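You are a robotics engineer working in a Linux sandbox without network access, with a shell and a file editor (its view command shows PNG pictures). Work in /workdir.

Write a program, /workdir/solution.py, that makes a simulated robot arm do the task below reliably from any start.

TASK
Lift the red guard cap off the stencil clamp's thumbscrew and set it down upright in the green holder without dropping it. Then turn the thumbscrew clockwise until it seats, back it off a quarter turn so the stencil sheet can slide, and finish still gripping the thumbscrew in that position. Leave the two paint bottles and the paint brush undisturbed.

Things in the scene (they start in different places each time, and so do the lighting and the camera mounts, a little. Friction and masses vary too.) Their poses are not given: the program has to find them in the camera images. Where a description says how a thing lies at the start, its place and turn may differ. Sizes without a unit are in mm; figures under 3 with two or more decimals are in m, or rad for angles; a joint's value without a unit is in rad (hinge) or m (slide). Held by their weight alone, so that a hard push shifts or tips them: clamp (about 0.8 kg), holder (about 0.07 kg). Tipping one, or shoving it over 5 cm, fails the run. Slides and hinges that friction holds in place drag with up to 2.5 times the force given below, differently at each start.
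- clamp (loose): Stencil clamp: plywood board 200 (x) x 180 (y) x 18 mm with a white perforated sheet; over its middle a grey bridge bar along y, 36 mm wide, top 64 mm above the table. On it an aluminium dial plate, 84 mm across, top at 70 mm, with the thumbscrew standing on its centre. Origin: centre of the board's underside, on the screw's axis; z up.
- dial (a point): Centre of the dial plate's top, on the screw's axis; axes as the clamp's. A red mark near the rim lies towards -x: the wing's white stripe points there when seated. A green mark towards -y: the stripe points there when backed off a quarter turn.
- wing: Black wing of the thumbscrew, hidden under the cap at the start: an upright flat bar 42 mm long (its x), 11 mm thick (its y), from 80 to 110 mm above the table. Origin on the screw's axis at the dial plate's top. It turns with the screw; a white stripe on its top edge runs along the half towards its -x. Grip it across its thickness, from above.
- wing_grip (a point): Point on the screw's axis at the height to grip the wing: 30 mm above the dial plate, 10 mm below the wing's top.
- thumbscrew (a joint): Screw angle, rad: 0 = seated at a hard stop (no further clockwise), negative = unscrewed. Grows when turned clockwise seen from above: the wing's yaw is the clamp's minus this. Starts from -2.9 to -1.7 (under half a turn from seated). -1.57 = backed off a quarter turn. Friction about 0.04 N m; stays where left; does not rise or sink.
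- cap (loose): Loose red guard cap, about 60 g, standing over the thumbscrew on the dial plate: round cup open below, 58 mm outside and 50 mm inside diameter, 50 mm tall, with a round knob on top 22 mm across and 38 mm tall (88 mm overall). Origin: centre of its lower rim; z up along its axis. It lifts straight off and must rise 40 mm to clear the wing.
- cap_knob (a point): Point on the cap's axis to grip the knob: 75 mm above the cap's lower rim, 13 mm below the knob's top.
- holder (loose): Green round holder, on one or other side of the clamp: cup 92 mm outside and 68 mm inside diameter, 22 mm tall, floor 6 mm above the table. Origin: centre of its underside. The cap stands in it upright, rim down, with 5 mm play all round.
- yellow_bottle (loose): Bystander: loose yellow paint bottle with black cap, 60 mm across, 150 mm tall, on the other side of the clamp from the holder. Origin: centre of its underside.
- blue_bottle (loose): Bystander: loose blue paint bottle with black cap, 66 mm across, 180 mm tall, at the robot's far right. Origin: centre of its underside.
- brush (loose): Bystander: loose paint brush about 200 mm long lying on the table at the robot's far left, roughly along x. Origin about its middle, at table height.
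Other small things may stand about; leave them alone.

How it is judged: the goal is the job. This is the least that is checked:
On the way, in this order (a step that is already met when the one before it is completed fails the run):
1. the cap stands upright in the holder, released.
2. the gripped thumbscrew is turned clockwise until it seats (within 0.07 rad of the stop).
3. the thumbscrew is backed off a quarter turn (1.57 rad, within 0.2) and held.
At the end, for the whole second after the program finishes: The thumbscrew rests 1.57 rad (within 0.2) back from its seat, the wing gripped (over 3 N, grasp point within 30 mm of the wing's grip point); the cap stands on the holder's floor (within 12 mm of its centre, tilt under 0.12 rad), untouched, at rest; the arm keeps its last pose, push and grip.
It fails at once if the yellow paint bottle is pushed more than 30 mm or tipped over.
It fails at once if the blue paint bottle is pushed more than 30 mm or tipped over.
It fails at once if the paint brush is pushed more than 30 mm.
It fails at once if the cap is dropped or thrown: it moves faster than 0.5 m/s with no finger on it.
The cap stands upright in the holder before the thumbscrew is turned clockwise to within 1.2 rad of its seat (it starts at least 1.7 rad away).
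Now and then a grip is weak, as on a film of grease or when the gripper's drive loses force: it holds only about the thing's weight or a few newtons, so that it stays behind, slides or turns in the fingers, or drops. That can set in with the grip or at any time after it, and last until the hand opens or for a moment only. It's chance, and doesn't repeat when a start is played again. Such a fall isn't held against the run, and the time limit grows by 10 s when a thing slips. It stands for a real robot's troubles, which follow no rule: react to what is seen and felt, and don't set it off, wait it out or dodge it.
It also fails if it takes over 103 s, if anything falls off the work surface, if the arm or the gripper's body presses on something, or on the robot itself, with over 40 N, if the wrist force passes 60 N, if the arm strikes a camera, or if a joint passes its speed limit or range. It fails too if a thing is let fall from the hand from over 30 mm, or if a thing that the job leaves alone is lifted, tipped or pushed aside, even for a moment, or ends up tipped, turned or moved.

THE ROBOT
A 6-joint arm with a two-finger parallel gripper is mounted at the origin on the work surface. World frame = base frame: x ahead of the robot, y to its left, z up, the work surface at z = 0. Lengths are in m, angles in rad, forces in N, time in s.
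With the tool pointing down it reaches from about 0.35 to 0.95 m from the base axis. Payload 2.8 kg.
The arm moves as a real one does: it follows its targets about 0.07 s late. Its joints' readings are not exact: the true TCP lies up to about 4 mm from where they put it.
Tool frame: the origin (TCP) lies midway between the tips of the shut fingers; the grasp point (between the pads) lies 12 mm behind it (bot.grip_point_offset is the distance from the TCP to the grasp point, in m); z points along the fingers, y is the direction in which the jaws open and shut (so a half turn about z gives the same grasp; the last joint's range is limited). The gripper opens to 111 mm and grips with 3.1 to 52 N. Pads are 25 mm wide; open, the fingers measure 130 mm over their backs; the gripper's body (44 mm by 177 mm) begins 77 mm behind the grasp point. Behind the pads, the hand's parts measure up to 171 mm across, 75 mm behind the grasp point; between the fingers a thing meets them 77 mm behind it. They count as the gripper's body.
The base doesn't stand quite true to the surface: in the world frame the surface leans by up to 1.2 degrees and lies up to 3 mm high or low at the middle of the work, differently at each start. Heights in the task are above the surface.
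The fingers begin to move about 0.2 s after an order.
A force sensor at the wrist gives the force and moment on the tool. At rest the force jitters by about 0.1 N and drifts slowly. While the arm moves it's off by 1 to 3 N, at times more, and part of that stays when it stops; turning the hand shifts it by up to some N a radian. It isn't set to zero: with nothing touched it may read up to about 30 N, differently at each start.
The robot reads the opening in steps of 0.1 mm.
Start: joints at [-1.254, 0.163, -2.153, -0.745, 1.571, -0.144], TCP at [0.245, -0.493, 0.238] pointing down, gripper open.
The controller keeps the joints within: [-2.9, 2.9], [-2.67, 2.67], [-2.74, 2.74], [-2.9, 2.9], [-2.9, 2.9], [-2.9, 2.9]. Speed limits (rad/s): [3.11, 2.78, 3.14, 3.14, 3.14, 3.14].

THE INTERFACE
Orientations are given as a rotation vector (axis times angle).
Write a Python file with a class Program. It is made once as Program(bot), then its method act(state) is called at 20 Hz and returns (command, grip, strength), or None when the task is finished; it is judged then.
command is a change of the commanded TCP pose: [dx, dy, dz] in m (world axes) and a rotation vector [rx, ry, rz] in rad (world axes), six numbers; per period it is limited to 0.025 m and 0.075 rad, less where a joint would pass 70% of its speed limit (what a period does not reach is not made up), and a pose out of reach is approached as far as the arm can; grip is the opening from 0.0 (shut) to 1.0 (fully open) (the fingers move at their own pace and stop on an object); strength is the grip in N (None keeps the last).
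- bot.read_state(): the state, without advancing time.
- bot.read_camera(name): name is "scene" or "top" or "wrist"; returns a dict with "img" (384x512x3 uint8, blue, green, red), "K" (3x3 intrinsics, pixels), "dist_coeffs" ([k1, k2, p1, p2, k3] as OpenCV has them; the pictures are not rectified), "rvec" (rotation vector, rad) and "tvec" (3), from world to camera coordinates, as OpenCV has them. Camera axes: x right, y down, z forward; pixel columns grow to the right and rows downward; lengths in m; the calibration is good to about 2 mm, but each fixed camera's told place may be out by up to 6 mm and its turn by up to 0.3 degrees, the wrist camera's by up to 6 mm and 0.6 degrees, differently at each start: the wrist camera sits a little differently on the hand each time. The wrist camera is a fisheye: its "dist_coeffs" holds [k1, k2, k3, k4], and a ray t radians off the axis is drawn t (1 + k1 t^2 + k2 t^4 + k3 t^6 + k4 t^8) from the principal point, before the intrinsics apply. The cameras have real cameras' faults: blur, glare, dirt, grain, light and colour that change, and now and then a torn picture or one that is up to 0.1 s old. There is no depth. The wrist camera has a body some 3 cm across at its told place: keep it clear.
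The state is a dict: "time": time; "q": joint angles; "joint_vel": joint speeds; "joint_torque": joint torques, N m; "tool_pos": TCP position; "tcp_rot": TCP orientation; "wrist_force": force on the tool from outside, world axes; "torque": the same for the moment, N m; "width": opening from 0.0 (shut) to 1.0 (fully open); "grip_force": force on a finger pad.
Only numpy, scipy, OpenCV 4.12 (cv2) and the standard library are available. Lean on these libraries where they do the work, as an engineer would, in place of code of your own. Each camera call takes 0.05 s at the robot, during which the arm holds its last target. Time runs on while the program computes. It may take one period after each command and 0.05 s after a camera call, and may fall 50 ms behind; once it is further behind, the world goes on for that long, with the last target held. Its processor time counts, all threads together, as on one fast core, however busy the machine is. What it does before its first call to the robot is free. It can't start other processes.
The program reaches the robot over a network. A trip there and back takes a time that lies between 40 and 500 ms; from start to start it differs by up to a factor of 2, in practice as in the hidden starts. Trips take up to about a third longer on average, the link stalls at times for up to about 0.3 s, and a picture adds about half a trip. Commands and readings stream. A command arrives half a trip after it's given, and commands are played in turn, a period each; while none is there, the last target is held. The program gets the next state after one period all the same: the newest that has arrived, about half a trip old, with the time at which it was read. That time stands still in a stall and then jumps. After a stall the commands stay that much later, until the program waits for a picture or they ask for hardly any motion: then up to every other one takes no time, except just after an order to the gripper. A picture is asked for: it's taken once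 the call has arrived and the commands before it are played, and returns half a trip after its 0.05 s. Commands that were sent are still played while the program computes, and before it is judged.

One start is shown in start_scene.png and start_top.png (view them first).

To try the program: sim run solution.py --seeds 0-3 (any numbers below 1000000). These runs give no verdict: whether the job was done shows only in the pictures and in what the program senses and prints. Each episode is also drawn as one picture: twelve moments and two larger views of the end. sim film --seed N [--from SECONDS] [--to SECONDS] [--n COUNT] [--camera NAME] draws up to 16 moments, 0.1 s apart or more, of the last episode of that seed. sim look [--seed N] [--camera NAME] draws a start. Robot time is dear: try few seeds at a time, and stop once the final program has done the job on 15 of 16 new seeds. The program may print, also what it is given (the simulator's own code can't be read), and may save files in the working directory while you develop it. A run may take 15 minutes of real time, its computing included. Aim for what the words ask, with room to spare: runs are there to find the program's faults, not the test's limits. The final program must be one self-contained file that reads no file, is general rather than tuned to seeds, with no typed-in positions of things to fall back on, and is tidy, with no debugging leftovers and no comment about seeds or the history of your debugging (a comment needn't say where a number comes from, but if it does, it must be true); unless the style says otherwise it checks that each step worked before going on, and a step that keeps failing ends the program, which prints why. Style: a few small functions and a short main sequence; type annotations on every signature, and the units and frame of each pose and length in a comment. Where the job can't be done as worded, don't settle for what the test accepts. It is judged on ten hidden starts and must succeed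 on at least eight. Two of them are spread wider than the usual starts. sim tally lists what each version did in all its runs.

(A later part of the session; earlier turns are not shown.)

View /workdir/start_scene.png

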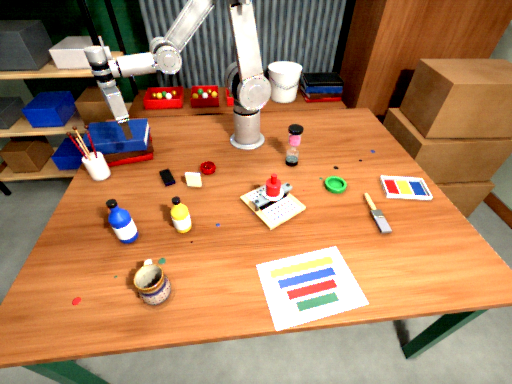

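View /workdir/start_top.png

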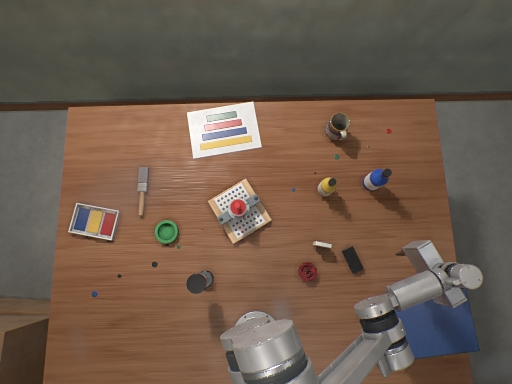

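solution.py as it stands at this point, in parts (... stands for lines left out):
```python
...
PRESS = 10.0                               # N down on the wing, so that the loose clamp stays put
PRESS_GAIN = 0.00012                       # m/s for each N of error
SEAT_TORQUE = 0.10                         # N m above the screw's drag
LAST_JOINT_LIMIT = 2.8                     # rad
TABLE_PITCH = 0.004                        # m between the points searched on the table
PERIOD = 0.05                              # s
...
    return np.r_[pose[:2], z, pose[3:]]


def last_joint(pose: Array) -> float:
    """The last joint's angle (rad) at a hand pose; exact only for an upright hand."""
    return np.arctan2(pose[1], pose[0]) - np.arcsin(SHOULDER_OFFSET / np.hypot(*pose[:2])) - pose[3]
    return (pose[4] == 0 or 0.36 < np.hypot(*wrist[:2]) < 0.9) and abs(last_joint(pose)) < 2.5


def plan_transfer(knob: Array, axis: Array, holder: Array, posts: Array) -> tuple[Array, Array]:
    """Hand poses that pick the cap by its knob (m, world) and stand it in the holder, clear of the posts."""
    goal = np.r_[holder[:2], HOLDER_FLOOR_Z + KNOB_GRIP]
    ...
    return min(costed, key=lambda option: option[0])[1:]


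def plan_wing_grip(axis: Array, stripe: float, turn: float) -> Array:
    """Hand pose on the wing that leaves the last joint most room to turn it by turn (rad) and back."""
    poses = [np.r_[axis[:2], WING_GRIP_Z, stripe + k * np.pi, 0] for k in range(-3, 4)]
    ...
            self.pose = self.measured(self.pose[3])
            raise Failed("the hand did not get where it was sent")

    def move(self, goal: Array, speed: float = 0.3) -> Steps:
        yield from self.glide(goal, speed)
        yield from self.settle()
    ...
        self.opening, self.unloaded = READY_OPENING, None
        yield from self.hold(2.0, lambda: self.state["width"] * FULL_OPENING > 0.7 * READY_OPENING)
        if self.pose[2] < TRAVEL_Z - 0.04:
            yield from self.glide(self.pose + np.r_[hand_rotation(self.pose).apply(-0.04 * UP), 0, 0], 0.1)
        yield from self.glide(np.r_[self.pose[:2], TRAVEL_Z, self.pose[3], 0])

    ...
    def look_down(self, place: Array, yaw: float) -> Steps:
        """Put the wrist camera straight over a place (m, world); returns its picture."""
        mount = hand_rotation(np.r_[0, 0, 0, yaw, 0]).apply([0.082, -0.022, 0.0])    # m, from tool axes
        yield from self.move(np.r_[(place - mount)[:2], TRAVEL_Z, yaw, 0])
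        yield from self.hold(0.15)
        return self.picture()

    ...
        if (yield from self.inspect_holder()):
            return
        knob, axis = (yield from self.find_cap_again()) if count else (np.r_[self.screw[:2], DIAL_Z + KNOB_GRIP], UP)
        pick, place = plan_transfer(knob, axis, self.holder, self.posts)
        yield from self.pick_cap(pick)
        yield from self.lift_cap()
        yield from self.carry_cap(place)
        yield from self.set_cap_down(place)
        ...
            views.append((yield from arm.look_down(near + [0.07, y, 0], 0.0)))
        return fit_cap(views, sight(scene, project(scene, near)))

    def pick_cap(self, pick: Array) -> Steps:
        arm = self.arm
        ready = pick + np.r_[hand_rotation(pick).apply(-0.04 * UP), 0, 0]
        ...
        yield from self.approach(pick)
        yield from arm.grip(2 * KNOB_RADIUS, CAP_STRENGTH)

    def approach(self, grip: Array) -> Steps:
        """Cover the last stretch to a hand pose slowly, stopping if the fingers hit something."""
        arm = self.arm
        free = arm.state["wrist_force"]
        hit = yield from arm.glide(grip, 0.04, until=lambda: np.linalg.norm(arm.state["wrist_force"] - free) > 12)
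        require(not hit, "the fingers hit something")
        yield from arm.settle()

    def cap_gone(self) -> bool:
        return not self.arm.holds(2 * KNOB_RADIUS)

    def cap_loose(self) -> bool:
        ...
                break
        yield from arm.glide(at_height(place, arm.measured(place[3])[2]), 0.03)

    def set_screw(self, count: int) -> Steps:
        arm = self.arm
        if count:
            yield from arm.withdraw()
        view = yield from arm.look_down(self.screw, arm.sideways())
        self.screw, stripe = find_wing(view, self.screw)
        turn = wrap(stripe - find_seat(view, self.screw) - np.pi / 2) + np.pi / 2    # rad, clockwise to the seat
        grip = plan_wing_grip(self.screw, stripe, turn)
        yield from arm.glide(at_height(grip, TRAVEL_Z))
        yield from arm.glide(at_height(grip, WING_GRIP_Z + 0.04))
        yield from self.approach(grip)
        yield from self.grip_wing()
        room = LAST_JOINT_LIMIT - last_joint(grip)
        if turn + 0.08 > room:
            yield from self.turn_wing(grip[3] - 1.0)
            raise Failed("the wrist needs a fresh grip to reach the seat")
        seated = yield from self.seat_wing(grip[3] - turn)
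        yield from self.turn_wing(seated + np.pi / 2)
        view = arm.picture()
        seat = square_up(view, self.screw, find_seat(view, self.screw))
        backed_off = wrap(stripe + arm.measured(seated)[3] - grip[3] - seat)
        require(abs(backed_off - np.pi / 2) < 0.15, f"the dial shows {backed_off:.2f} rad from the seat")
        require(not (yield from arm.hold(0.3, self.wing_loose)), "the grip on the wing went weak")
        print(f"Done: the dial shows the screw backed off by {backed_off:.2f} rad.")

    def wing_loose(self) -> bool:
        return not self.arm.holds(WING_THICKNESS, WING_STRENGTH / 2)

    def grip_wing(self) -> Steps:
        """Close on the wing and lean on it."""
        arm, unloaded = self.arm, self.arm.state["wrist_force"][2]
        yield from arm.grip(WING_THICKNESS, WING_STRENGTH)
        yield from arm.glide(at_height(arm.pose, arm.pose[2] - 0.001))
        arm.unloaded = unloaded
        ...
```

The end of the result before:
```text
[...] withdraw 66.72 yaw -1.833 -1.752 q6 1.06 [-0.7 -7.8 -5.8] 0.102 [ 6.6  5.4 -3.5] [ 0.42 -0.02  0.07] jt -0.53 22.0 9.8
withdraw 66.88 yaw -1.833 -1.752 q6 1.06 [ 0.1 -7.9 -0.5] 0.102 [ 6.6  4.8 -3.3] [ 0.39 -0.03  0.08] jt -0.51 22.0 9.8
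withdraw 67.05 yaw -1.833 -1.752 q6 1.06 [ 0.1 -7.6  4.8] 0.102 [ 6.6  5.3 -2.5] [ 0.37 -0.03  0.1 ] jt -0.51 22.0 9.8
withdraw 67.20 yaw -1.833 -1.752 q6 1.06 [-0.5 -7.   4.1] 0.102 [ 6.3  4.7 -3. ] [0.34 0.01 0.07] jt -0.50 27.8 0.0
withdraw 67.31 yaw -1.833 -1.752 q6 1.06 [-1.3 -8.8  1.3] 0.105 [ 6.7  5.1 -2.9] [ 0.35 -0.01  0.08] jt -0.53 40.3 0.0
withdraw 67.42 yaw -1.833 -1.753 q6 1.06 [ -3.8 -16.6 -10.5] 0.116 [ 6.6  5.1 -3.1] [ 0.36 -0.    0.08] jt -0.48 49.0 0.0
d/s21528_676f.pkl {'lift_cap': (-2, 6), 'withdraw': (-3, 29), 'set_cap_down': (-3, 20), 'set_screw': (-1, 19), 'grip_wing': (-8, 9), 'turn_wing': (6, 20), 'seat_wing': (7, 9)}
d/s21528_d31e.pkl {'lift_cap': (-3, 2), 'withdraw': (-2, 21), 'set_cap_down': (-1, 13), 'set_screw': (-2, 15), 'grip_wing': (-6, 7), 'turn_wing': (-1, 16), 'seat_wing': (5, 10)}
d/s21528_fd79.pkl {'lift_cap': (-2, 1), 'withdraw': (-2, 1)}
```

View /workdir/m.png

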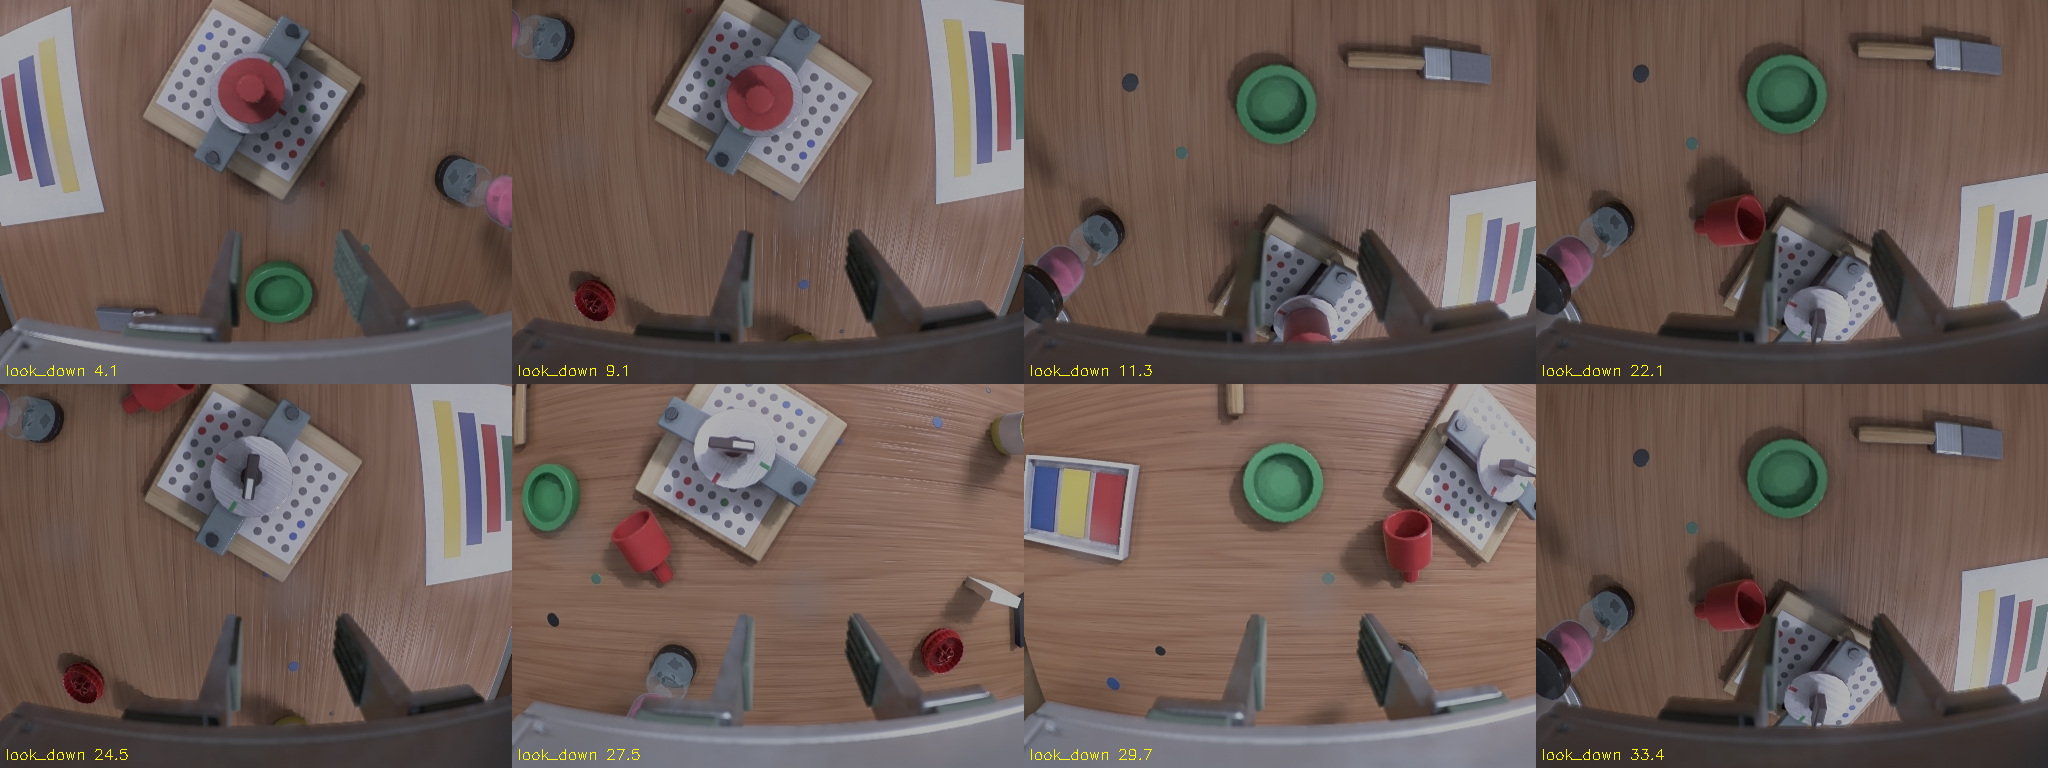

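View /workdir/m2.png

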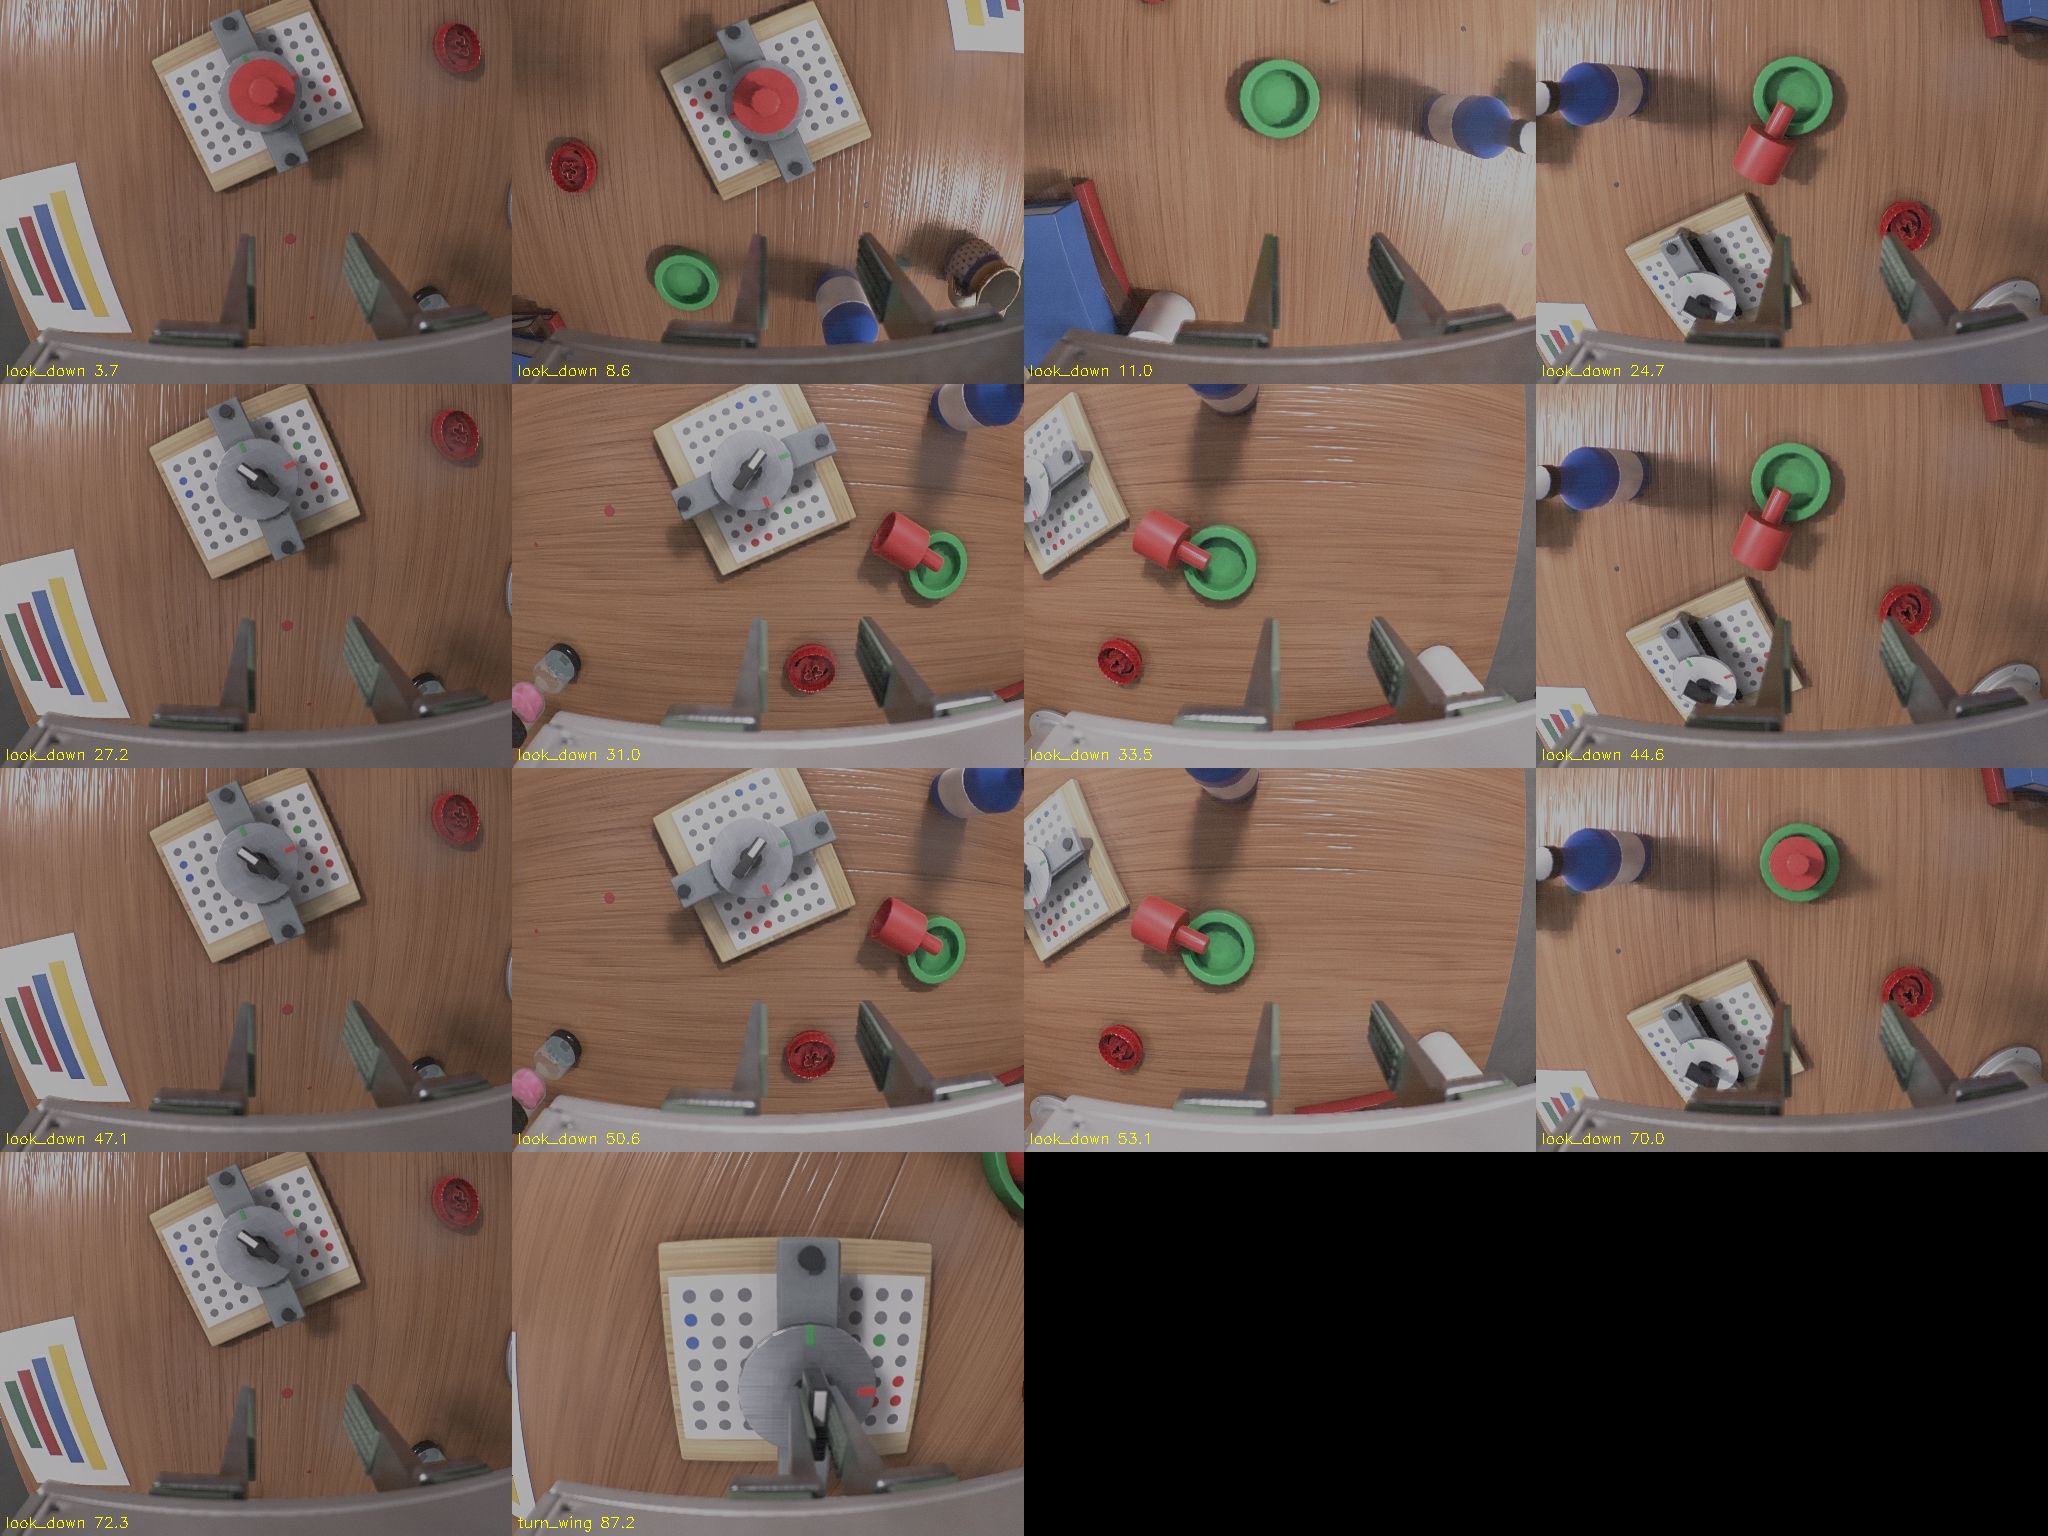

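```bash
cd /workdir; python3 - <<'E'
s=open('solution.py').read()
a=s.index('def plan_transfer'); b=s.index('def plan_wing_grip')
s=s[:a]+'''def transfer_options(knob: Array, axis: Array, holder: Array) -> list[tuple[Array, Array]]:
    """Pairs of hand poses that pick the cap by its knob and stand it in the holder (m, world)."""
    goal = np.r_[holder[:2], HOLDER_FLOOR_Z + KNOB_GRIP]
    yaws = np.arange(-12, 13) * np.pi / 12
    tilt, towards = np.arccos(axis[2]), np.arctan2(axis[1], axis[0])
    if tilt < UPRIGHT_TILT:
        return [(np.r_[knob, yaw, 0], np.r_[goal, yaw, 0]) for yaw in yaws]
    ground = HOLDER_TOP_Z if np.linalg.norm(knob[:2] - holder[:2]) < HOLDER_RADIUS + 0.02 else 0.0
    above = np.clip(ground + 0.023 - knob[2], 0, 0.01) * UP    # grip a little high, to keep the fingertips free
    options = []
    for yaw, side in ((towards, 1), (wrap(towards + np.pi), -1)):    # camera side down or up
        for lean in np.minimum([0.3, 0.55, 0.8, 1.0], tilt):         # the two poses share the cap's tilt
            pick = np.r_[knob + above, yaw, side * lean]
            for place in (np.r_[goal, y, side * (lean - tilt)] for y in yaws if tilt - lean < 1.3):
                place[:3] += (hand_rotation(place) * hand_rotation(pick).inv()).apply(above)
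                options.append((pick, place))
    return options


def plan_transfer(knob: Array, axis: Array, holder: Array, posts: Array) -> tuple[Array, Array]:
    """The pick and place poses that best keep clear of the posts with little twisting."""
    costed = []
    for pick, place in transfer_options(knob, axis, holder):
        gap = min(clearance(pick, posts), clearance(place, posts))
        if gap > 0.005 and within_reach(pick) and within_reach(place):
            twist = abs(last_joint(place)) + abs(place[3] - pick[3]) + 5 * abs(place[4])
            costed.append((twist + 200 * max(0.05 - gap, 0), pick, place))
    require(len(costed) > 0, "the hand cannot safely get at the knob as the cap lies")
    return min(costed, key=lambda option: option[0])[1:]


'''+s[b:]
s=s.replace("LAST_JOINT_LIMIT = 2.8 ","UPRIGHT_TILT = 0.2                         # rad; a cap fitted as leaning less is taken to stand\nLAST_JOINT_LIMIT = 2.8 ").replace("TRIES = 4","TRIES = 5")
s=s.replace('''        pick, place = plan_transfer(''','''        if axis[2] > np.cos(UPRIGHT_TILT) and np.linalg.norm(knob[:2] - self.holder[:2]) < 0.006:
            return
        pick, place = plan_transfer(''')
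a=s.index('    def set_screw'); b=s.index('    def wing_loose')
s=s[:a]+'''    def set_screw(self, count: int) -> Steps:
        arm = self.arm
        if count:
            yield from arm.withdraw()
        view = yield from arm.look_down(self.screw, arm.sideways())
        self.screw, stripe = find_wing(view, self.screw)
        turn = wrap(stripe - find_seat(view, self.screw) - np.pi / 2) + np.pi / 2    # rad, clockwise to the seat
        grip = plan_wing_grip(self.screw, stripe, turn)
        yield from self.grip_wing(grip)
        if last_joint(grip) + turn + 0.08 > LAST_JOINT_LIMIT:
            yield from self.turn_wing(grip[3] - 1.0)
            raise Failed("the wrist needs a fresh grip to reach the seat")
        seated = yield from self.seat_wing(grip[3] - turn)
        yield from self.turn_wing(seated + np.pi / 2)
        yield from self.check_back_off(stripe + arm.measured(seated)[3] - grip[3])

    def check_back_off(self, stripe: float) -> Steps:
        """The gripped wing's stripe (its heading in rad, world) must be a quarter turn from the red mark."""
        view = self.arm.picture()
        angle = wrap(stripe - square_up(view, self.screw, find_seat(view, self.screw)))
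        require(abs(angle - np.pi / 2) < 0.15, f"the dial shows {angle:.2f} rad from the seat")
        require(not (yield from self.arm.hold(0.3, self.wing_loose)), "the grip on the wing went weak")
        print(f"Done: the dial shows the screw backed off by {angle:.2f} rad.")

'''+s[b:]
s=s.replace('''    def grip_wing(self) -> Steps:
        """Close on the wing and lean on it."""
        arm, unloaded = self.arm, self.arm.state["wrist_force"][2]
''','''    def grip_wing(self, grip: Array) -> Steps:
        """Close on the wing at that hand pose and lean on it."""
        arm = self.arm
        yield from arm.approach(grip)
        unloaded = arm.state["wrist_force"][2]
''')
a=s.index('    def pick_cap'); b=s.index('    def cap_gone')
s=s[:a]+s[b:]
s=s.replace('''        yield from self.pick_cap(pick)
''','''        yield from self.arm.approach(pick)
        yield from self.arm.grip(2 * KNOB_RADIUS, CAP_STRENGTH)
''')
a=s.index('    def move(self'); b=s.index('    def holds')
s=s[:a]+'''    def approach(self, grip: Array) -> Steps:
        """Go from travel height to a gripping pose, the last stretch slowly along the fingers."""
        yield from self.glide(at_height(backed_out(grip), TRAVEL_Z))
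        yield from self.glide(backed_out(grip))
        free = self.state["wrist_force"]
        hit = yield from self.glide(grip, 0.04, until=lambda: np.linalg.norm(self.state["wrist_force"] - free) > 12)
        require(not hit, "the hand hit something")
        yield from self.settle()

'''+s[b:]
s=s.replace('''        yield from self.move(np.r_[(place - mount)[:2], TRAVEL_Z, yaw, 0])
''','''        yield from self.glide(np.r_[(place - mount)[:2], TRAVEL_Z, yaw, 0])
        yield from self.settle()
''')
s=s.replace("self.glide(self.pose + np.r_[hand_rotation(self.pose).apply(-0.04 * UP), 0, 0], 0.1)","self.glide(backed_out(self.pose), 0.1)")
s=s.replace('''def last_joint''','''def backed_out(pose: Array) -> Array:
    """The hand pose 0.04 m back along the fingers."""
    return pose + np.r_[hand_rotation(pose).apply(-0.04 * UP), 0, 0]


def last_joint''')
open('solution.py','w').write(s)
E
cat solution.py; awk 'length>120' solution.py
```

```text
"""Move the guard cap into its holder, seat the thumbscrew and back it off a quarter turn.

Lengths are in m, angles in rad, forces in N, in the world frame unless noted. A hand pose is
[x, y, z, yaw, pitch]: the grasp point's place, the heading of the tool's x axis (the camera's
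side), and how far the hand leans from upright towards that heading.
"""
from collections import deque
from contextlib import suppress
from typing import Any, Callable, Generator

import cv2
import numpy as np
from scipy.ndimage import gaussian_filter1d
from scipy.optimize import least_squares
from scipy.spatial.transform import Rotation

Array = np.ndarray
View = dict[str, Array]                    # what bot.read_camera returns
Ray = tuple[Array, Array]                  # origin (m) and unit direction(s), world
Order = tuple[Array, float, float]         # pose change, opening, strength
Steps = Generator[Order, None, Any]        # a step of the job, one order per period

# Heights above the surface and sizes, m.
DIAL_Z, WING_GRIP_Z, WING_TOP_Z, WING_THICKNESS = 0.070, 0.100, 0.110, 0.011
HOLDER_FLOOR_Z, HOLDER_TOP_Z, HOLDER_RADIUS = 0.006, 0.022, 0.046
CAP_RADIUS, CUP_HEIGHT, CAP_HEIGHT, KNOB_RADIUS = 0.029, 0.050, 0.088, 0.011
KNOB_GRIP = 0.075                          # from the cap's rim along its axis
MARK_RADII = np.linspace(0.031, 0.039, 5)  # from the screw's axis
TRAVEL_Z = 0.26                            # grasp point; the fingertips clear the tallest things
FULL_OPENING, READY_OPENING = 0.111, 0.050
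SHOULDER_OFFSET = 0.079                    # of the arm's plane from the base axis
HAND_LENGTH = 0.30                         # grasp point to wrist, roughly

# Points filling the hand's body, its camera and the wrist; m from the grasp point, tool axes.
HAND_POINTS = np.vstack([box.reshape(3, -1).T for box in (
    np.mgrid[-0.022:0.022:3j, -0.089:0.089:11j, -0.15:-0.075:4j],
    np.mgrid[0.06:0.105:3j, -0.045:0.0:3j, -0.175:-0.13:3j],
    np.mgrid[-0.04:0.04:3j, -0.04:0.04:3j, -HAND_LENGTH:-0.17:6j])])

CAP_STRENGTH, WING_STRENGTH = 10.0, 16.0   # N; the knob slides before a touchdown gets hard
PRESS = 10.0                               # N down on the wing, so that the loose clamp stays put
PRESS_GAIN = 0.00012                       # m/s for each N of error
SEAT_TORQUE = 0.10                         # N m above the screw's drag
UPRIGHT_TILT = 0.2                         # rad; a cap fitted as leaning less is taken to stand
LAST_JOINT_LIMIT = 2.8                     # rad
TABLE_PITCH = 0.004                        # m between the points searched on the table
PERIOD = 0.05                              # s
TRIES = 5
UP = np.array([0.0, 0.0, 1.0])


class Failed(Exception):
    """A step did not work; the message says why."""


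def require(condition: bool, why: str) -> None:
    if not condition:
        raise Failed(why)


# ---------------------------------------------------------------- geometry

def wrap(angle: float | Array, period: float = 2 * np.pi) -> float | Array:
    return (angle + period / 2) % period - period / 2


def heading(angle: float | Array) -> Array:
    """Level unit vector(s), world."""
    return np.stack([np.cos(angle), np.sin(angle), np.zeros_like(angle)], axis=-1)


def hand_rotation(pose: Array) -> Rotation:
    """Tool to world, for a hand pose."""
    return Rotation.from_euler("ZYX", [pose[3], pose[4], np.pi])


def at_height(pose: Array, z: float) -> Array:
    """The hand pose with its grasp point at z (m, world)."""
    return np.r_[pose[:2], z, pose[3:]]


def backed_out(pose: Array) -> Array:
    """The hand pose 0.04 m back along the fingers."""
    return pose + np.r_[hand_rotation(pose).apply(-0.04 * UP), 0, 0]


def last_joint(pose: Array) -> float:
    """The last joint's angle (rad) at a hand pose; exact only for an upright hand."""
    return np.arctan2(pose[1], pose[0]) - np.arcsin(SHOULDER_OFFSET / np.hypot(*pose[:2])) - pose[3]


def project(view: View, points: Array) -> Array:
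    """Pixels (..., 2) of world points (..., 3; m)."""
    lens = cv2.fisheye if len(view["dist_coeffs"]) == 4 else cv2
    pixels = lens.projectPoints(points.reshape(-1, 1, 3), view["rvec"], view["tvec"],
                                view["K"], view["dist_coeffs"])[0]
    return pixels.reshape(*points.shape[:-1], 2).astype(np.float32)


def sight(view: View, pixels: Array) -> Ray:
    """The camera's place (m) and the directions (n, 3) through pixels, world."""
    lens = cv2.fisheye if len(view["dist_coeffs"]) == 4 else cv2
    flat = lens.undistortPoints(pixels.reshape(-1, 1, 2).astype(float), view["K"], view["dist_coeffs"])
    rays = np.c_[flat.reshape(-1, 2), np.ones(len(flat))]
    to_world = Rotation.from_rotvec(view["rvec"]).inv()
    return -to_world.apply(view["tvec"]), to_world.apply(rays / np.linalg.norm(rays, axis=1)[:, None])


def on_level(view: View, pixels: Array, z: float) -> Array:
    """World points (n, 3; m) seen at pixels, taken to lie at height z (m)."""
    origin, rays = sight(view, pixels)
    return origin + rays * (z - origin[2]) / rays[:, 2:]


def meet(a: Ray, b: Ray) -> tuple[Array, float]:
    """Where two bundles' mean rays pass closest (m, world), and the gap there (m)."""
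    u, v = a[1].mean(axis=0), b[1].mean(axis=0)
    s, t = np.linalg.lstsq(np.c_[u, -v], b[0] - a[0], rcond=None)[0]
    p, q = a[0] + s * u, b[0] + t * v
    return (p + q) / 2, float(np.linalg.norm(p - q))


def sample(view: View, image: Array, points: Array) -> Array:
    """The image's values at world points (rows, columns, 3; m)."""
    return cv2.remap(image, project(view, points), None, cv2.INTER_LINEAR)


def level_grid(centre: Array, z: float, half: float, pitch: float) -> Array:
    """Square grid of world points (m) about centre at height z; columns along x, rows along y."""
    ticks = np.arange(-round(half / pitch), round(half / pitch) + 1) * pitch
    x, y = np.meshgrid(centre[0] + ticks, centre[1] + ticks)
    return np.dstack([x, y, np.full_like(x, z)])


# ---------------------------------------------------------------- vision

def tint(view: View, colour: str) -> Array:
    """How much of that colour each pixel has, whatever its brightness; wood and grey give about 0 or less."""
    b, g, r = cv2.split(cv2.GaussianBlur(view["img"].astype(np.float32) + 20, (0, 0), 0.7))

    def excess(more: Array, less: Array) -> Array:
        return (more - less) / (more + less)

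    if colour == "red":
        return excess(r, g) - np.abs(excess(g, b))
    if colour == "yellow":
        return excess(g, b) - 2 * np.abs(excess(r, g))
    return 2 * (excess(g, np.maximum(r, b)) if colour == "green" else excess(b, np.maximum(r, g)))


def outlines(mask: Array, least_area: float) -> list[Array]:
    """Pixel outlines (n, 2) of the mask's blobs, largest first."""
    found = cv2.findContours(mask.astype(np.uint8), cv2.RETR_EXTERNAL, cv2.CHAIN_APPROX_NONE)[0]
    found = sorted(found, key=cv2.contourArea, reverse=True)
    return [c.reshape(-1, 2) for c in found if cv2.contourArea(c) >= least_area]


def patchiness(view: View, image: Array, radius: float, table: Array) -> Array:
    """How well a bright patch of that radius (m) stands out in the image at each point of a table grid."""
    flat, size = sample(view, image, table).clip(-0.05), radius / TABLE_PITCH
    return (cv2.GaussianBlur(flat, (0, 0), 0.6 * size) - cv2.GaussianBlur(flat, (0, 0), 1.5 * size)).clip(0)


def spot(pictures: list[tuple[View, Array]], z: float, radius: float) -> Array:
    """Rough place (m, world) in reach at height z where all the tint pictures show a patch of that radius."""
    table = level_grid(np.array([0.55, 0.0]), z, 0.7, TABLE_PITCH)
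    reach = np.hypot(table[..., 0], table[..., 1])
    score = np.prod([patchiness(view, image, radius, table) for view, image in pictures], axis=0)
    score *= (reach > 0.3) & (reach < 0.95) & (table[..., 0] > 0.15)
    require(score.max() ** (1 / len(pictures)) > 0.02, "the fixed cameras show nothing of that colour and size")
    return table.reshape(-1, 3)[score.argmax()]


def other_red(view: View, screw: Array) -> Array:
    """Red tint of a picture of the start, widened, without the cap standing on the screw (m, world)."""
    red = cv2.dilate(tint(view, "red").clip(0), np.ones((5, 5), np.uint8))
    return cv2.circle(red, project(view, screw).astype(int).tolist(), 25, 0, cv2.FILLED)


def find_disc(view: View, colour: str, near: Array, z: float, radius: float, least_rim: float) -> Array:
    """Centre (m, world) of a coloured disc at height z, of whose rim least_rim (0..1) must show."""
    grid = level_grid(near, z, radius + 0.025, 0.0005)
    patch = np.clip(sample(view, tint(view, colour), grid) * 400, 0, 255).astype(np.uint8)
    blobs = outlines(cv2.threshold(patch, 0, 1, cv2.THRESH_OTSU)[1], 1000)
    require(len(blobs) > 0, f"no {colour} disc in the wrist picture")
    edge = grid[blobs[0][:, 1], blobs[0][:, 0], :2]

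    def misfit(circle: Array) -> Array:
        return np.linalg.norm(edge - circle[:2], axis=1) - circle[2]

    circle = np.r_[cv2.minEnclosingCircle(edge.astype(np.float32))[0], radius]
    for scale in (0.002, 0.0005):
        circle = least_squares(misfit, circle, loss="cauchy", f_scale=scale).x
    dx, dy = (edge[np.abs(misfit(circle)) < 0.0012] - circle[:2]).T
    rim = np.mean(np.histogram(np.arctan2(dy, dx), 36, (-np.pi, np.pi))[0] > 0)
    require(rim >= least_rim and abs(circle[2] / radius - 1) < 0.12, f"the {colour} disc has the wrong shape")
    return np.r_[circle[:2], z]


def cap_misfit(knob: Array, axis: Array, bundles: list[Ray]) -> Array:
    """By how much (m) each ray misses (+) or cuts (-) a cap with this grip point and axis, world."""
    misses = []
    for origin, rays in bundles:
        depths = (rays @ (knob - 0.04 * axis - origin))[:, None] + np.linspace(-0.055, 0.055, 75)
        points = origin + rays[:, None] * depths[..., None] - (knob - KNOB_GRIP * axis)
        along = points @ axis
        across = np.linalg.norm(points - along[..., None] * axis, axis=-1)
        cup = np.maximum(across - CAP_RADIUS, np.maximum(-along, along - CUP_HEIGHT))
        stem = np.maximum(across - KNOB_RADIUS, np.maximum(-along, along - CAP_HEIGHT))
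        misses.append(np.minimum(cup, stem).min(axis=1))
    return np.concatenate(misses)


def fit_cap(views: list[View], line: Ray) -> tuple[Array, Array]:
    """Grip point (m) and axis, world, of a cap in any attitude near a sight line, from its outlines."""
    bundles = []
    for view in views:
        red = tint(view, "red")
        blobs = [sight(view, c[::len(c) // 50]) for c in outlines(red > 0.4 * np.percentile(red, 99.5), 900)]
        require(len(blobs) > 0, "no cap in the wrist picture")
        bundles.append(min(blobs, key=lambda blob: meet(blob, line)[1]))
    middle = meet(*bundles)[0]

    def misfit(x: Array) -> Array:
        return cap_misfit(x[:3], Rotation.from_rotvec([*x[3:], 0]).apply(UP), bundles)

    tilts = [np.zeros(3), *(1.4 * heading(np.arange(6) * np.pi / 3)), *(2.3 * heading(np.arange(4) * np.pi / 2))]
    starts = [np.r_[middle + 0.04 * Rotation.from_rotvec(t).apply(UP), t[:2]] for t in tilts]
    best = min((least_squares(misfit, x, loss="soft_l1", f_scale=0.001, x_scale=[1, 1, 1, 30, 30], max_nfev=20)
                for x in starts), key=lambda fit: fit.cost)
    require(np.median(np.abs(best.fun)) < 0.002, "the red outline does not fit the cap")
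    return best.x[:3], Rotation.from_rotvec([*best.x[3:], 0]).apply(UP)


def wing_template(stripe: float, pitch: float) -> Array:
    """Grey picture of the wing on its hub from above, the stripe at that heading; pitch in m a pixel."""
    grid = level_grid(np.zeros(2), 0.0, 0.024, pitch)
    along, across = grid @ heading(stripe), np.abs(grid @ heading(stripe + np.pi / 2))

    def inside(distance: Array) -> Array:
        return np.clip(0.5 - distance / 0.001, 0, 1)

    bar = inside(np.maximum(np.abs(along) - 0.021, across - WING_THICKNESS / 2))
    hub = inside(np.hypot(along, across) - 0.0095)
    white = inside(np.maximum(np.abs(along - 0.011) - 0.0095, across - 0.003))
    return (1 - np.maximum(bar, hub) + 1.3 * white).astype(np.float32)


def find_wing(view: View, near: Array) -> tuple[Array, float]:
    """The screw's axis (m, world, at the wing's top) and the stripe's heading (rad), from above."""
    def sharpened(image: Array) -> Array:
        return image - cv2.GaussianBlur(image, (0, 0), 8)

    pitch = 0.0005
    grid = level_grid(near, WING_TOP_Z, 0.045, pitch)
    patch = sharpened(sample(view, view["img"], grid).mean(axis=2, dtype=np.float32))

    def match(stripe: float) -> tuple[float, float, Array]:
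        template = sharpened(wing_template(stripe, pitch))
        _, score, _, (column, row) = cv2.minMaxLoc(cv2.matchTemplate(patch, template, cv2.TM_CCOEFF_NORMED))
        return score, stripe, grid[row + len(template) // 2, column + len(template) // 2]

    rough = max(map(match, np.arange(-np.pi, np.pi, 0.1)))[1]
    score, stripe, centre = max(map(match, rough + np.arange(-0.1, 0.1, 0.01)))
    require(score > 0.45, "no wing in the wrist picture")
    return centre, stripe


def find_seat(view: View, axis: Array) -> float:
    """Heading (rad, world) of the dial's red mark; the green one lies a quarter turn anticlockwise."""
    angles = np.radians(np.arange(360.0))
    ring = np.r_[axis[:2], DIAL_Z] + MARK_RADII[:, None, None] * heading(angles)
    _, g, r = sample(view, view["img"], ring).mean(axis=0).T + 8
    redness = (r - g) / (r + g)
    score = gaussian_filter1d(redness - np.roll(redness, -90), 3, mode="wrap")
    require(score.max() > 0.04, "no marks on the dial")
    return angles[score.argmax()]


def square_up(view: View, axis: Array, rough: float) -> float:
    """The heading (rad, world) nearest rough along which the clamp's edges run; free of parallax."""
    grid = level_grid(axis, DIAL_Z, 0.09, 0.0005)
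    patch = cv2.GaussianBlur(sample(view, view["img"].astype(np.float32), grid), (0, 0), 2.0)
    slope = cv2.Scharr(patch, -1, 1, 0) + 1j * cv2.Scharr(patch, -1, 0, 1)
    offset, camera = (grid - axis)[..., :2], (sight(view, np.zeros(2))[0] - axis)[:2]
    radius = np.linalg.norm(offset, axis=2)
    edges = slope[(radius > 0.048) & (radius < 0.085) & (offset @ camera > 0)]    # clear of dial and fingers
    votes, turns = np.histogram(wrap(np.angle(edges) - rough, np.pi / 2), 314, (-np.pi / 4, np.pi / 4),
                                weights=np.abs(edges))
    return rough + turns[gaussian_filter1d(votes, 6, mode="wrap").argmax()]


# ---------------------------------------------------------------- planning

def clearance(pose: Array, posts: Array) -> float:
    """Gap (m) between the hand at that pose and the table or posts, rows of [x, y, radius, height] (m, world)."""
    points = pose[:3] + hand_rotation(pose).apply(HAND_POINTS)
    beside = np.linalg.norm(points[:, None, :2] - posts[:, :2], axis=2) - posts[:, 2]
    return min(np.maximum(beside, points[:, 2:] - posts[:, 3]).min(), points[:, 2].min())
< truncated lines 300-375 >
...lf.pose = pose
        return np.r_[shift, (new * old.inv()).as_rotvec()], self.opening / FULL_OPENING, self.strength

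    def hold(self, seconds: float, until: Callable[[], bool] = lambda: False) -> Steps:
        """Stay put for that long, or until the condition is met; returns whether it was."""
        for _ in range(round(seconds / PERIOD)):
            if until():
                return True
            yield self.order(self.pose)
        return False

    def glide(self, goal: Array, speed: float = 0.3, spin: float = 0.9,
              until: Callable[[], bool] = lambda: False, eased: bool = True) -> Steps:
        """Go straight to a hand pose at a mean speed (m/s, rad/s); returns whether until cut it short."""
        start, change = self.pose, goal - self.pose
        turn = max(np.linalg.norm(change[3:]), abs(last_joint(goal) - last_joint(start)))
        seconds = max(np.linalg.norm(change[:3]) / speed, turn / spin, PERIOD)
        if eased:
            seconds = max(seconds, 0.8 * np.sqrt(np.linalg.norm(change[:3]) / 0.1))
        for share in np.linspace(0, 1, int(seconds / PERIOD) + 2)[1:]:
            if until():
                return True
            yield self.order(start + change * ((1 - np.cos(np.pi * share)) / 2 if eased else share))
        return False

    def settle(self) -> Steps:
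        """Wait until the readings show the hand at rest where it was sent."""
        def arrived() -> bool:
            error = np.abs(self.measured(self.pose[3]) - self.pose)
            slack = 0.004 if self.unloaded is None else 0.01
            return error[:3].max() < slack and error[3:].max() < 0.03 and np.abs(self.state["joint_vel"]).max() < 0.03

        if not (yield from self.hold(2.5, arrived)):
            self.pose = self.measured(self.pose[3])
            raise Failed("the hand did not get where it was sent")

    def approach(self, grip: Array) -> Steps:
        """Go from travel height to a gripping pose, the last stretch slowly along the fingers."""
        yield from self.glide(at_height(backed_out(grip), TRAVEL_Z))
        yield from self.glide(backed_out(grip))
        free = self.state["wrist_force"]
        hit = yield from self.glide(grip, 0.04, until=lambda: np.linalg.norm(self.state["wrist_force"] - free) > 12)
        require(not hit, "the hand hit something")
        yield from self.settle()

    def holds(self, thickness: float, least_force: float = 0.0) -> bool:
        """Whether the jaws are on something that thick (m) with at least that force (N)."""
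        return (abs(self.state["width"] * FULL_OPENING - thickness) < 0.003
                and self.state["grip_force"] >= least_force)

    def grip(self, thickness: float, strength: float) -> Steps:
        self.opening, self.strength = 0.0, strength
        firm = yield from self.hold(2.0, lambda: self.holds(thickness, 0.7 * strength))
        require(firm, "the grip is empty, askew or weak")

    def withdraw(self) -> Steps:
        """Let go, back out along the fingers and rise to travel height."""
        self.opening, self.unloaded = READY_OPENING, None
        yield from self.hold(2.0, lambda: self.state["width"] * FULL_OPENING > 0.7 * READY_OPENING)
        if self.pose[2] < TRAVEL_Z - 0.04:
            yield from self.glide(backed_out(self.pose), 0.1)
        yield from self.glide(np.r_[self.pose[:2], TRAVEL_Z, self.pose[3], 0])

    def picture(self) -> View:
        """A wrist picture, its pose corrected for the camera's true place on the hand."""
        view = self.bot.read_camera("wrist")
        return {**view, "tvec": view["tvec"] + self.camera_shift}

    def look_down(self, place: Array, yaw: float) -> Steps:
        """Put the wrist camera straight over a place (m, world); returns its picture."""
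        mount = hand_rotation(np.r_[0, 0, 0, yaw, 0]).apply([0.082, -0.022, 0.0])    # m, from tool axes
        yield from self.glide(np.r_[(place - mount)[:2], TRAVEL_Z, yaw, 0])
        yield from self.settle()
        yield from self.hold(0.15)
        return self.picture()

    def sideways(self) -> float:
        """The yaw nearest the hand's that has the camera beside it, as seen from the base."""
        return np.copysign(np.pi / 2, self.pose[3])


def retry(what: str, attempt: Callable[[int], Steps]) -> Steps:
    """Run attempt(0), attempt(1), ... until one works; returns its result."""
    for count in range(TRIES):
        try:
            return (yield from attempt(count))
        except Failed as why:
            print(f"{what}, try {count + 1}: {why}")
    raise Failed(f"{what} keeps failing")


# ---------------------------------------------------------------- the job

class Program:
    def __init__(self, bot: Any) -> None:
        self.bot, self.arm = bot, Arm(bot)
        self.steps = self.job()

    def act(self, state: dict[str, Any]) -> Order | None:
        self.arm.state = state
        try:
            return next(self.steps, None)
        except Failed as why:
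            print(f"Stopped: {why}")
            return None

    def job(self) -> Steps:
        yield from retry("surveying the table", self.survey)
        yield from retry("finding the cap", self.calibrate_on_cap)
        yield from retry("moving the cap", self.move_cap)
        yield from retry("setting the screw", self.set_screw)

    def survey(self, count: int) -> Steps:
        """Rough places (m, world) of the screw and the holder; the bottles and the clamp as posts to avoid."""
        yield from self.arm.hold(0.3 * count)
        top, self.scene = self.bot.read_camera("top"), self.bot.read_camera("scene")
        self.screw, self.holder, blue, yellow = (
            spot([(view, tint(view, colour)) for view in (top, self.scene)], z, radius)
            for colour, z, radius in (("red", 0.11, CAP_RADIUS), ("green", 0.011, HOLDER_RADIUS),
                                      ("blue", 0.11, 0.033), ("yellow", 0.09, 0.030)))
        self.posts = np.array([[*blue[:2], 0.033, 0.18], [*yellow[:2], 0.030, 0.15],
                               [*self.screw[:2], 0.11, DIAL_Z], [*self.screw[:2], 0.025, WING_TOP_Z]])
        yield from self.arm.glide(at_height(self.arm.pose, TRAVEL_Z))

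    def calibrate_on_cap(self, count: int) -> Steps:
        """Half a turn of the hand mirrors the camera's mounting error, so two looks tell it from the cap's place."""
        seen, first = [], self.arm.sideways()
        for yaw in (first, -first):
            view = yield from self.arm.look_down(self.screw, yaw - 0.1 * count * np.sign(first))
            seen.append(find_disc(view, "red", self.screw, DIAL_Z + CUP_HEIGHT, CAP_RADIUS, 0.6))
        require(np.linalg.norm(seen[1] - seen[0]) < 0.03, "the two looks disagree")
        self.screw = (seen[0] + seen[1]) / 2
        self.arm.camera_shift = Rotation.from_rotvec(view["rvec"]).apply(seen[1] - self.screw)

    def move_cap(self, count: int) -> Steps:
        if count:
            yield from self.arm.withdraw()
        if (yield from self.inspect_holder()):
            return
        knob, axis = (yield from self.find_cap_again()) if count else (np.r_[self.screw[:2], DIAL_Z + KNOB_GRIP], UP)
        if axis[2] > np.cos(UPRIGHT_TILT) and np.linalg.norm(knob[:2] - self.holder[:2]) < 0.006:
            return
        pick, place = plan_transfer(knob, axis, self.holder, self.posts)
        yield from self.arm.approach(pick)
        yield from self.arm.grip(2 * KNOB_RADIUS, CAP_STRENGTH)
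        yield from self.lift_cap()
        yield from self.carry_cap(place)
        yield from self.set_cap_down(place)
        yield from self.arm.withdraw()
        require((yield from self.inspect_holder()), "the cap does not stand in the holder")

    def inspect_holder(self) -> Steps:
        """Measure the holder's place (m, world); returns whether the cap stands upright in it."""
        view = yield from self.arm.look_down(self.holder, self.arm.sideways())
        self.holder = find_disc(view, "green", self.holder, HOLDER_TOP_Z, HOLDER_RADIUS, 0.5)
        try:
            cap = find_disc(view, "red", self.holder, HOLDER_FLOOR_Z + CUP_HEIGHT, CAP_RADIUS, 0.8)
        except Failed:
            return False
        return np.linalg.norm(cap[:2] - self.holder[:2]) < 0.009

    def find_cap_again(self) -> Steps:
        """Grip point (m) and axis, world, of the cap: still on the dial, or wherever it has come to rest."""
        arm = self.arm
        view = yield from arm.look_down(self.screw, arm.sideways())
        with suppress(Failed):
            cap = find_disc(view, "red", self.screw, DIAL_Z + CUP_HEIGHT, CAP_RADIUS, 0.8)
            return np.r_[cap[:2], DIAL_Z + KNOB_GRIP], UP
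        scene = self.bot.read_camera("scene")
        near = spot([(scene, tint(scene, "red") - other_red(self.scene, self.screw))], CAP_RADIUS, CAP_RADIUS)
        views, side = [], np.copysign(0.15, arm.pose[1] - near[1])
        for y in (side, -side):    # m, world; slanted looks from both sides
            views.append((yield from arm.look_down(near + [0.07, y, 0], 0.0)))
        return fit_cap(views, sight(scene, project(scene, near)))

    def cap_gone(self) -> bool:
        return not self.arm.holds(2 * KNOB_RADIUS)

    def cap_loose(self) -> bool:
        return not self.arm.holds(2 * KNOB_RADIUS, CAP_STRENGTH / 2)

    def lift_cap(self) -> Steps:
        """Lift the held cap straight up; if the grip weakens, put it back."""
        arm, pick = self.arm, self.arm.pose
        on_dial = pick[2] > DIAL_Z + CUP_HEIGHT
        goal, speed = (at_height(pick, pick[2] + 0.08), 0.065) if on_dial else (at_height(pick, TRAVEL_Z), 0.15)
        weakened = yield from arm.glide(goal, speed, until=self.cap_loose)
        yield from arm.settle()
        if weakened or self.cap_loose():
            yield from self.set_cap_down(pick)
            raise Failed("the grip on the cap went weak")

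    def carry_cap(self, place: Array) -> Steps:
        """Carry the cap over the holder; from the dial on a slope, so that a slip has less far to fall."""
        z = TRAVEL_Z if self.arm.pose[2] > TRAVEL_Z - 0.01 else place[2] + 0.045
        yield from self.arm.glide(at_height(place, z), 0.15, until=self.cap_gone)
        require(not self.cap_gone(), "the cap slipped out of the fingers")

    def set_cap_down(self, place: Array) -> Steps:
        """Lower the cap towards a hand pose until it is felt to land, allowing for its having slid."""
        arm = self.arm
        yield from arm.glide(at_height(place, min(arm.pose[2], place[2] + 0.045)), 0.12, until=self.cap_gone)
        yield from arm.settle()
        require(not self.cap_gone(), "the cap slipped out of the fingers")
        forces = [arm.state["wrist_force"][2]]

        def landed() -> bool:
            """A hard stop, or, near the end, the small steady push of a cap sliding up a weak grip."""
            forces.append(arm.state["wrist_force"][2])
            near = len(forces) > 20 and arm.measured(place[3])[2] < place[2] + 0.008
            sliding = near and np.median(forces[-5:]) - np.median(forces[-25:-5]) > 1.0
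            return self.cap_gone() or min(forces[-2:]) - forces[0] > 4.5 or sliding

        for rise, speed in ((0.010, 0.03), (-0.015, 0.007)):    # m above the expected landing, m/s
            goal = at_height(place, min(arm.pose[2], place[2] + rise))
            if (yield from arm.glide(goal, speed, until=landed, eased=False)):
                break
        yield from arm.glide(at_height(place, arm.measured(place[3])[2]), 0.03)

    def set_screw(self, count: int) -> Steps:
        arm = self.arm
        if count:
            yield from arm.withdraw()
        view = yield from arm.look_down(self.screw, arm.sideways())
        self.screw, stripe = find_wing(view, self.screw)
        turn = wrap(stripe - find_seat(view, self.screw) - np.pi / 2) + np.pi / 2    # rad, clockwise to the seat
        grip = plan_wing_grip(self.screw, stripe, turn)
        yield from self.grip_wing(grip)
        if last_joint(grip) + turn + 0.08 > LAST_JOINT_LIMIT:
            yield from self.turn_wing(grip[3] - 1.0)
            raise Failed("the wrist needs a fresh grip to reach the seat")
        seated = yield from self.seat_wing(grip[3] - turn)
        yield from self.turn_wing(seated + np.pi / 2)
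        yield from self.check_back_off(stripe + arm.measured(seated)[3] - grip[3])

    def check_back_off(self, stripe: float) -> Steps:
        """The gripped wing's stripe (its heading in rad, world) must be a quarter turn from the red mark."""
        view = self.arm.picture()
        angle = wrap(stripe - square_up(view, self.screw, find_seat(view, self.screw)))
        require(abs(angle - np.pi / 2) < 0.15, f"the dial shows {angle:.2f} rad from the seat")
        require(not (yield from self.arm.hold(0.3, self.wing_loose)), "the grip on the wing went weak")
        print(f"Done: the dial shows the screw backed off by {angle:.2f} rad.")

    def wing_loose(self) -> bool:
        return not self.arm.holds(WING_THICKNESS, WING_STRENGTH / 2)

    def grip_wing(self, grip: Array) -> Steps:
        """Close on the wing at that hand pose and lean on it."""
        arm = self.arm
        yield from arm.approach(grip)
        unloaded = arm.state["wrist_force"][2]
        yield from arm.grip(WING_THICKNESS, WING_STRENGTH)
        yield from arm.glide(at_height(arm.pose, arm.pose[2] - 0.001))
        arm.unloaded = unloaded
        yield from arm.hold(0.8)
        require((yield from arm.hold(4.0, lambda: arm.pressure() > PRESS / 2)), "the fingers slide down the wing")

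    def turn_wing(self, yaw: float) -> Steps:
        """Turn the gripped wing until the hand has that yaw (rad, world)."""
        arm = self.arm
        weakened = yield from arm.glide(np.r_[arm.pose[:3], yaw, 0], spin=0.7, until=self.wing_loose)
        yield from arm.settle()
        require(not weakened and not self.wing_loose(), "the grip on the wing went weak")

    def seat_wing(self, expected: float) -> Steps:
        """Turn to just short of the expected yaw, then feel for the stop; returns the hand's yaw there (rad)."""
        arm = self.arm
        if arm.pose[3] < expected + 0.2:    # the screw's drag must already be felt when the search begins
            yield from self.turn_wing(expected + 0.25)
        yield from self.turn_wing(expected + 0.08)
        recent = deque([arm.state["torque"][2]], maxlen=25)    # N m; the sensor's zero drifts as the hand turns

        def stopped() -> bool:
            recent.append(arm.state["torque"][2])
            return recent[-1] - np.median(recent) > SEAT_TORQUE

        felt = yield from arm.glide(np.r_[arm.pose[:3], expected - 0.15, 0], spin=0.05, until=stopped, eased=False)
        drag = np.median(recent)
        yield from arm.hold(0.5)
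        require(not self.wing_loose(), "the grip on the wing went weak")
        require(felt and arm.state["torque"][2] - drag > SEAT_TORQUE / 2, "no stop was felt")
        return arm.measured(expected)[3]
```

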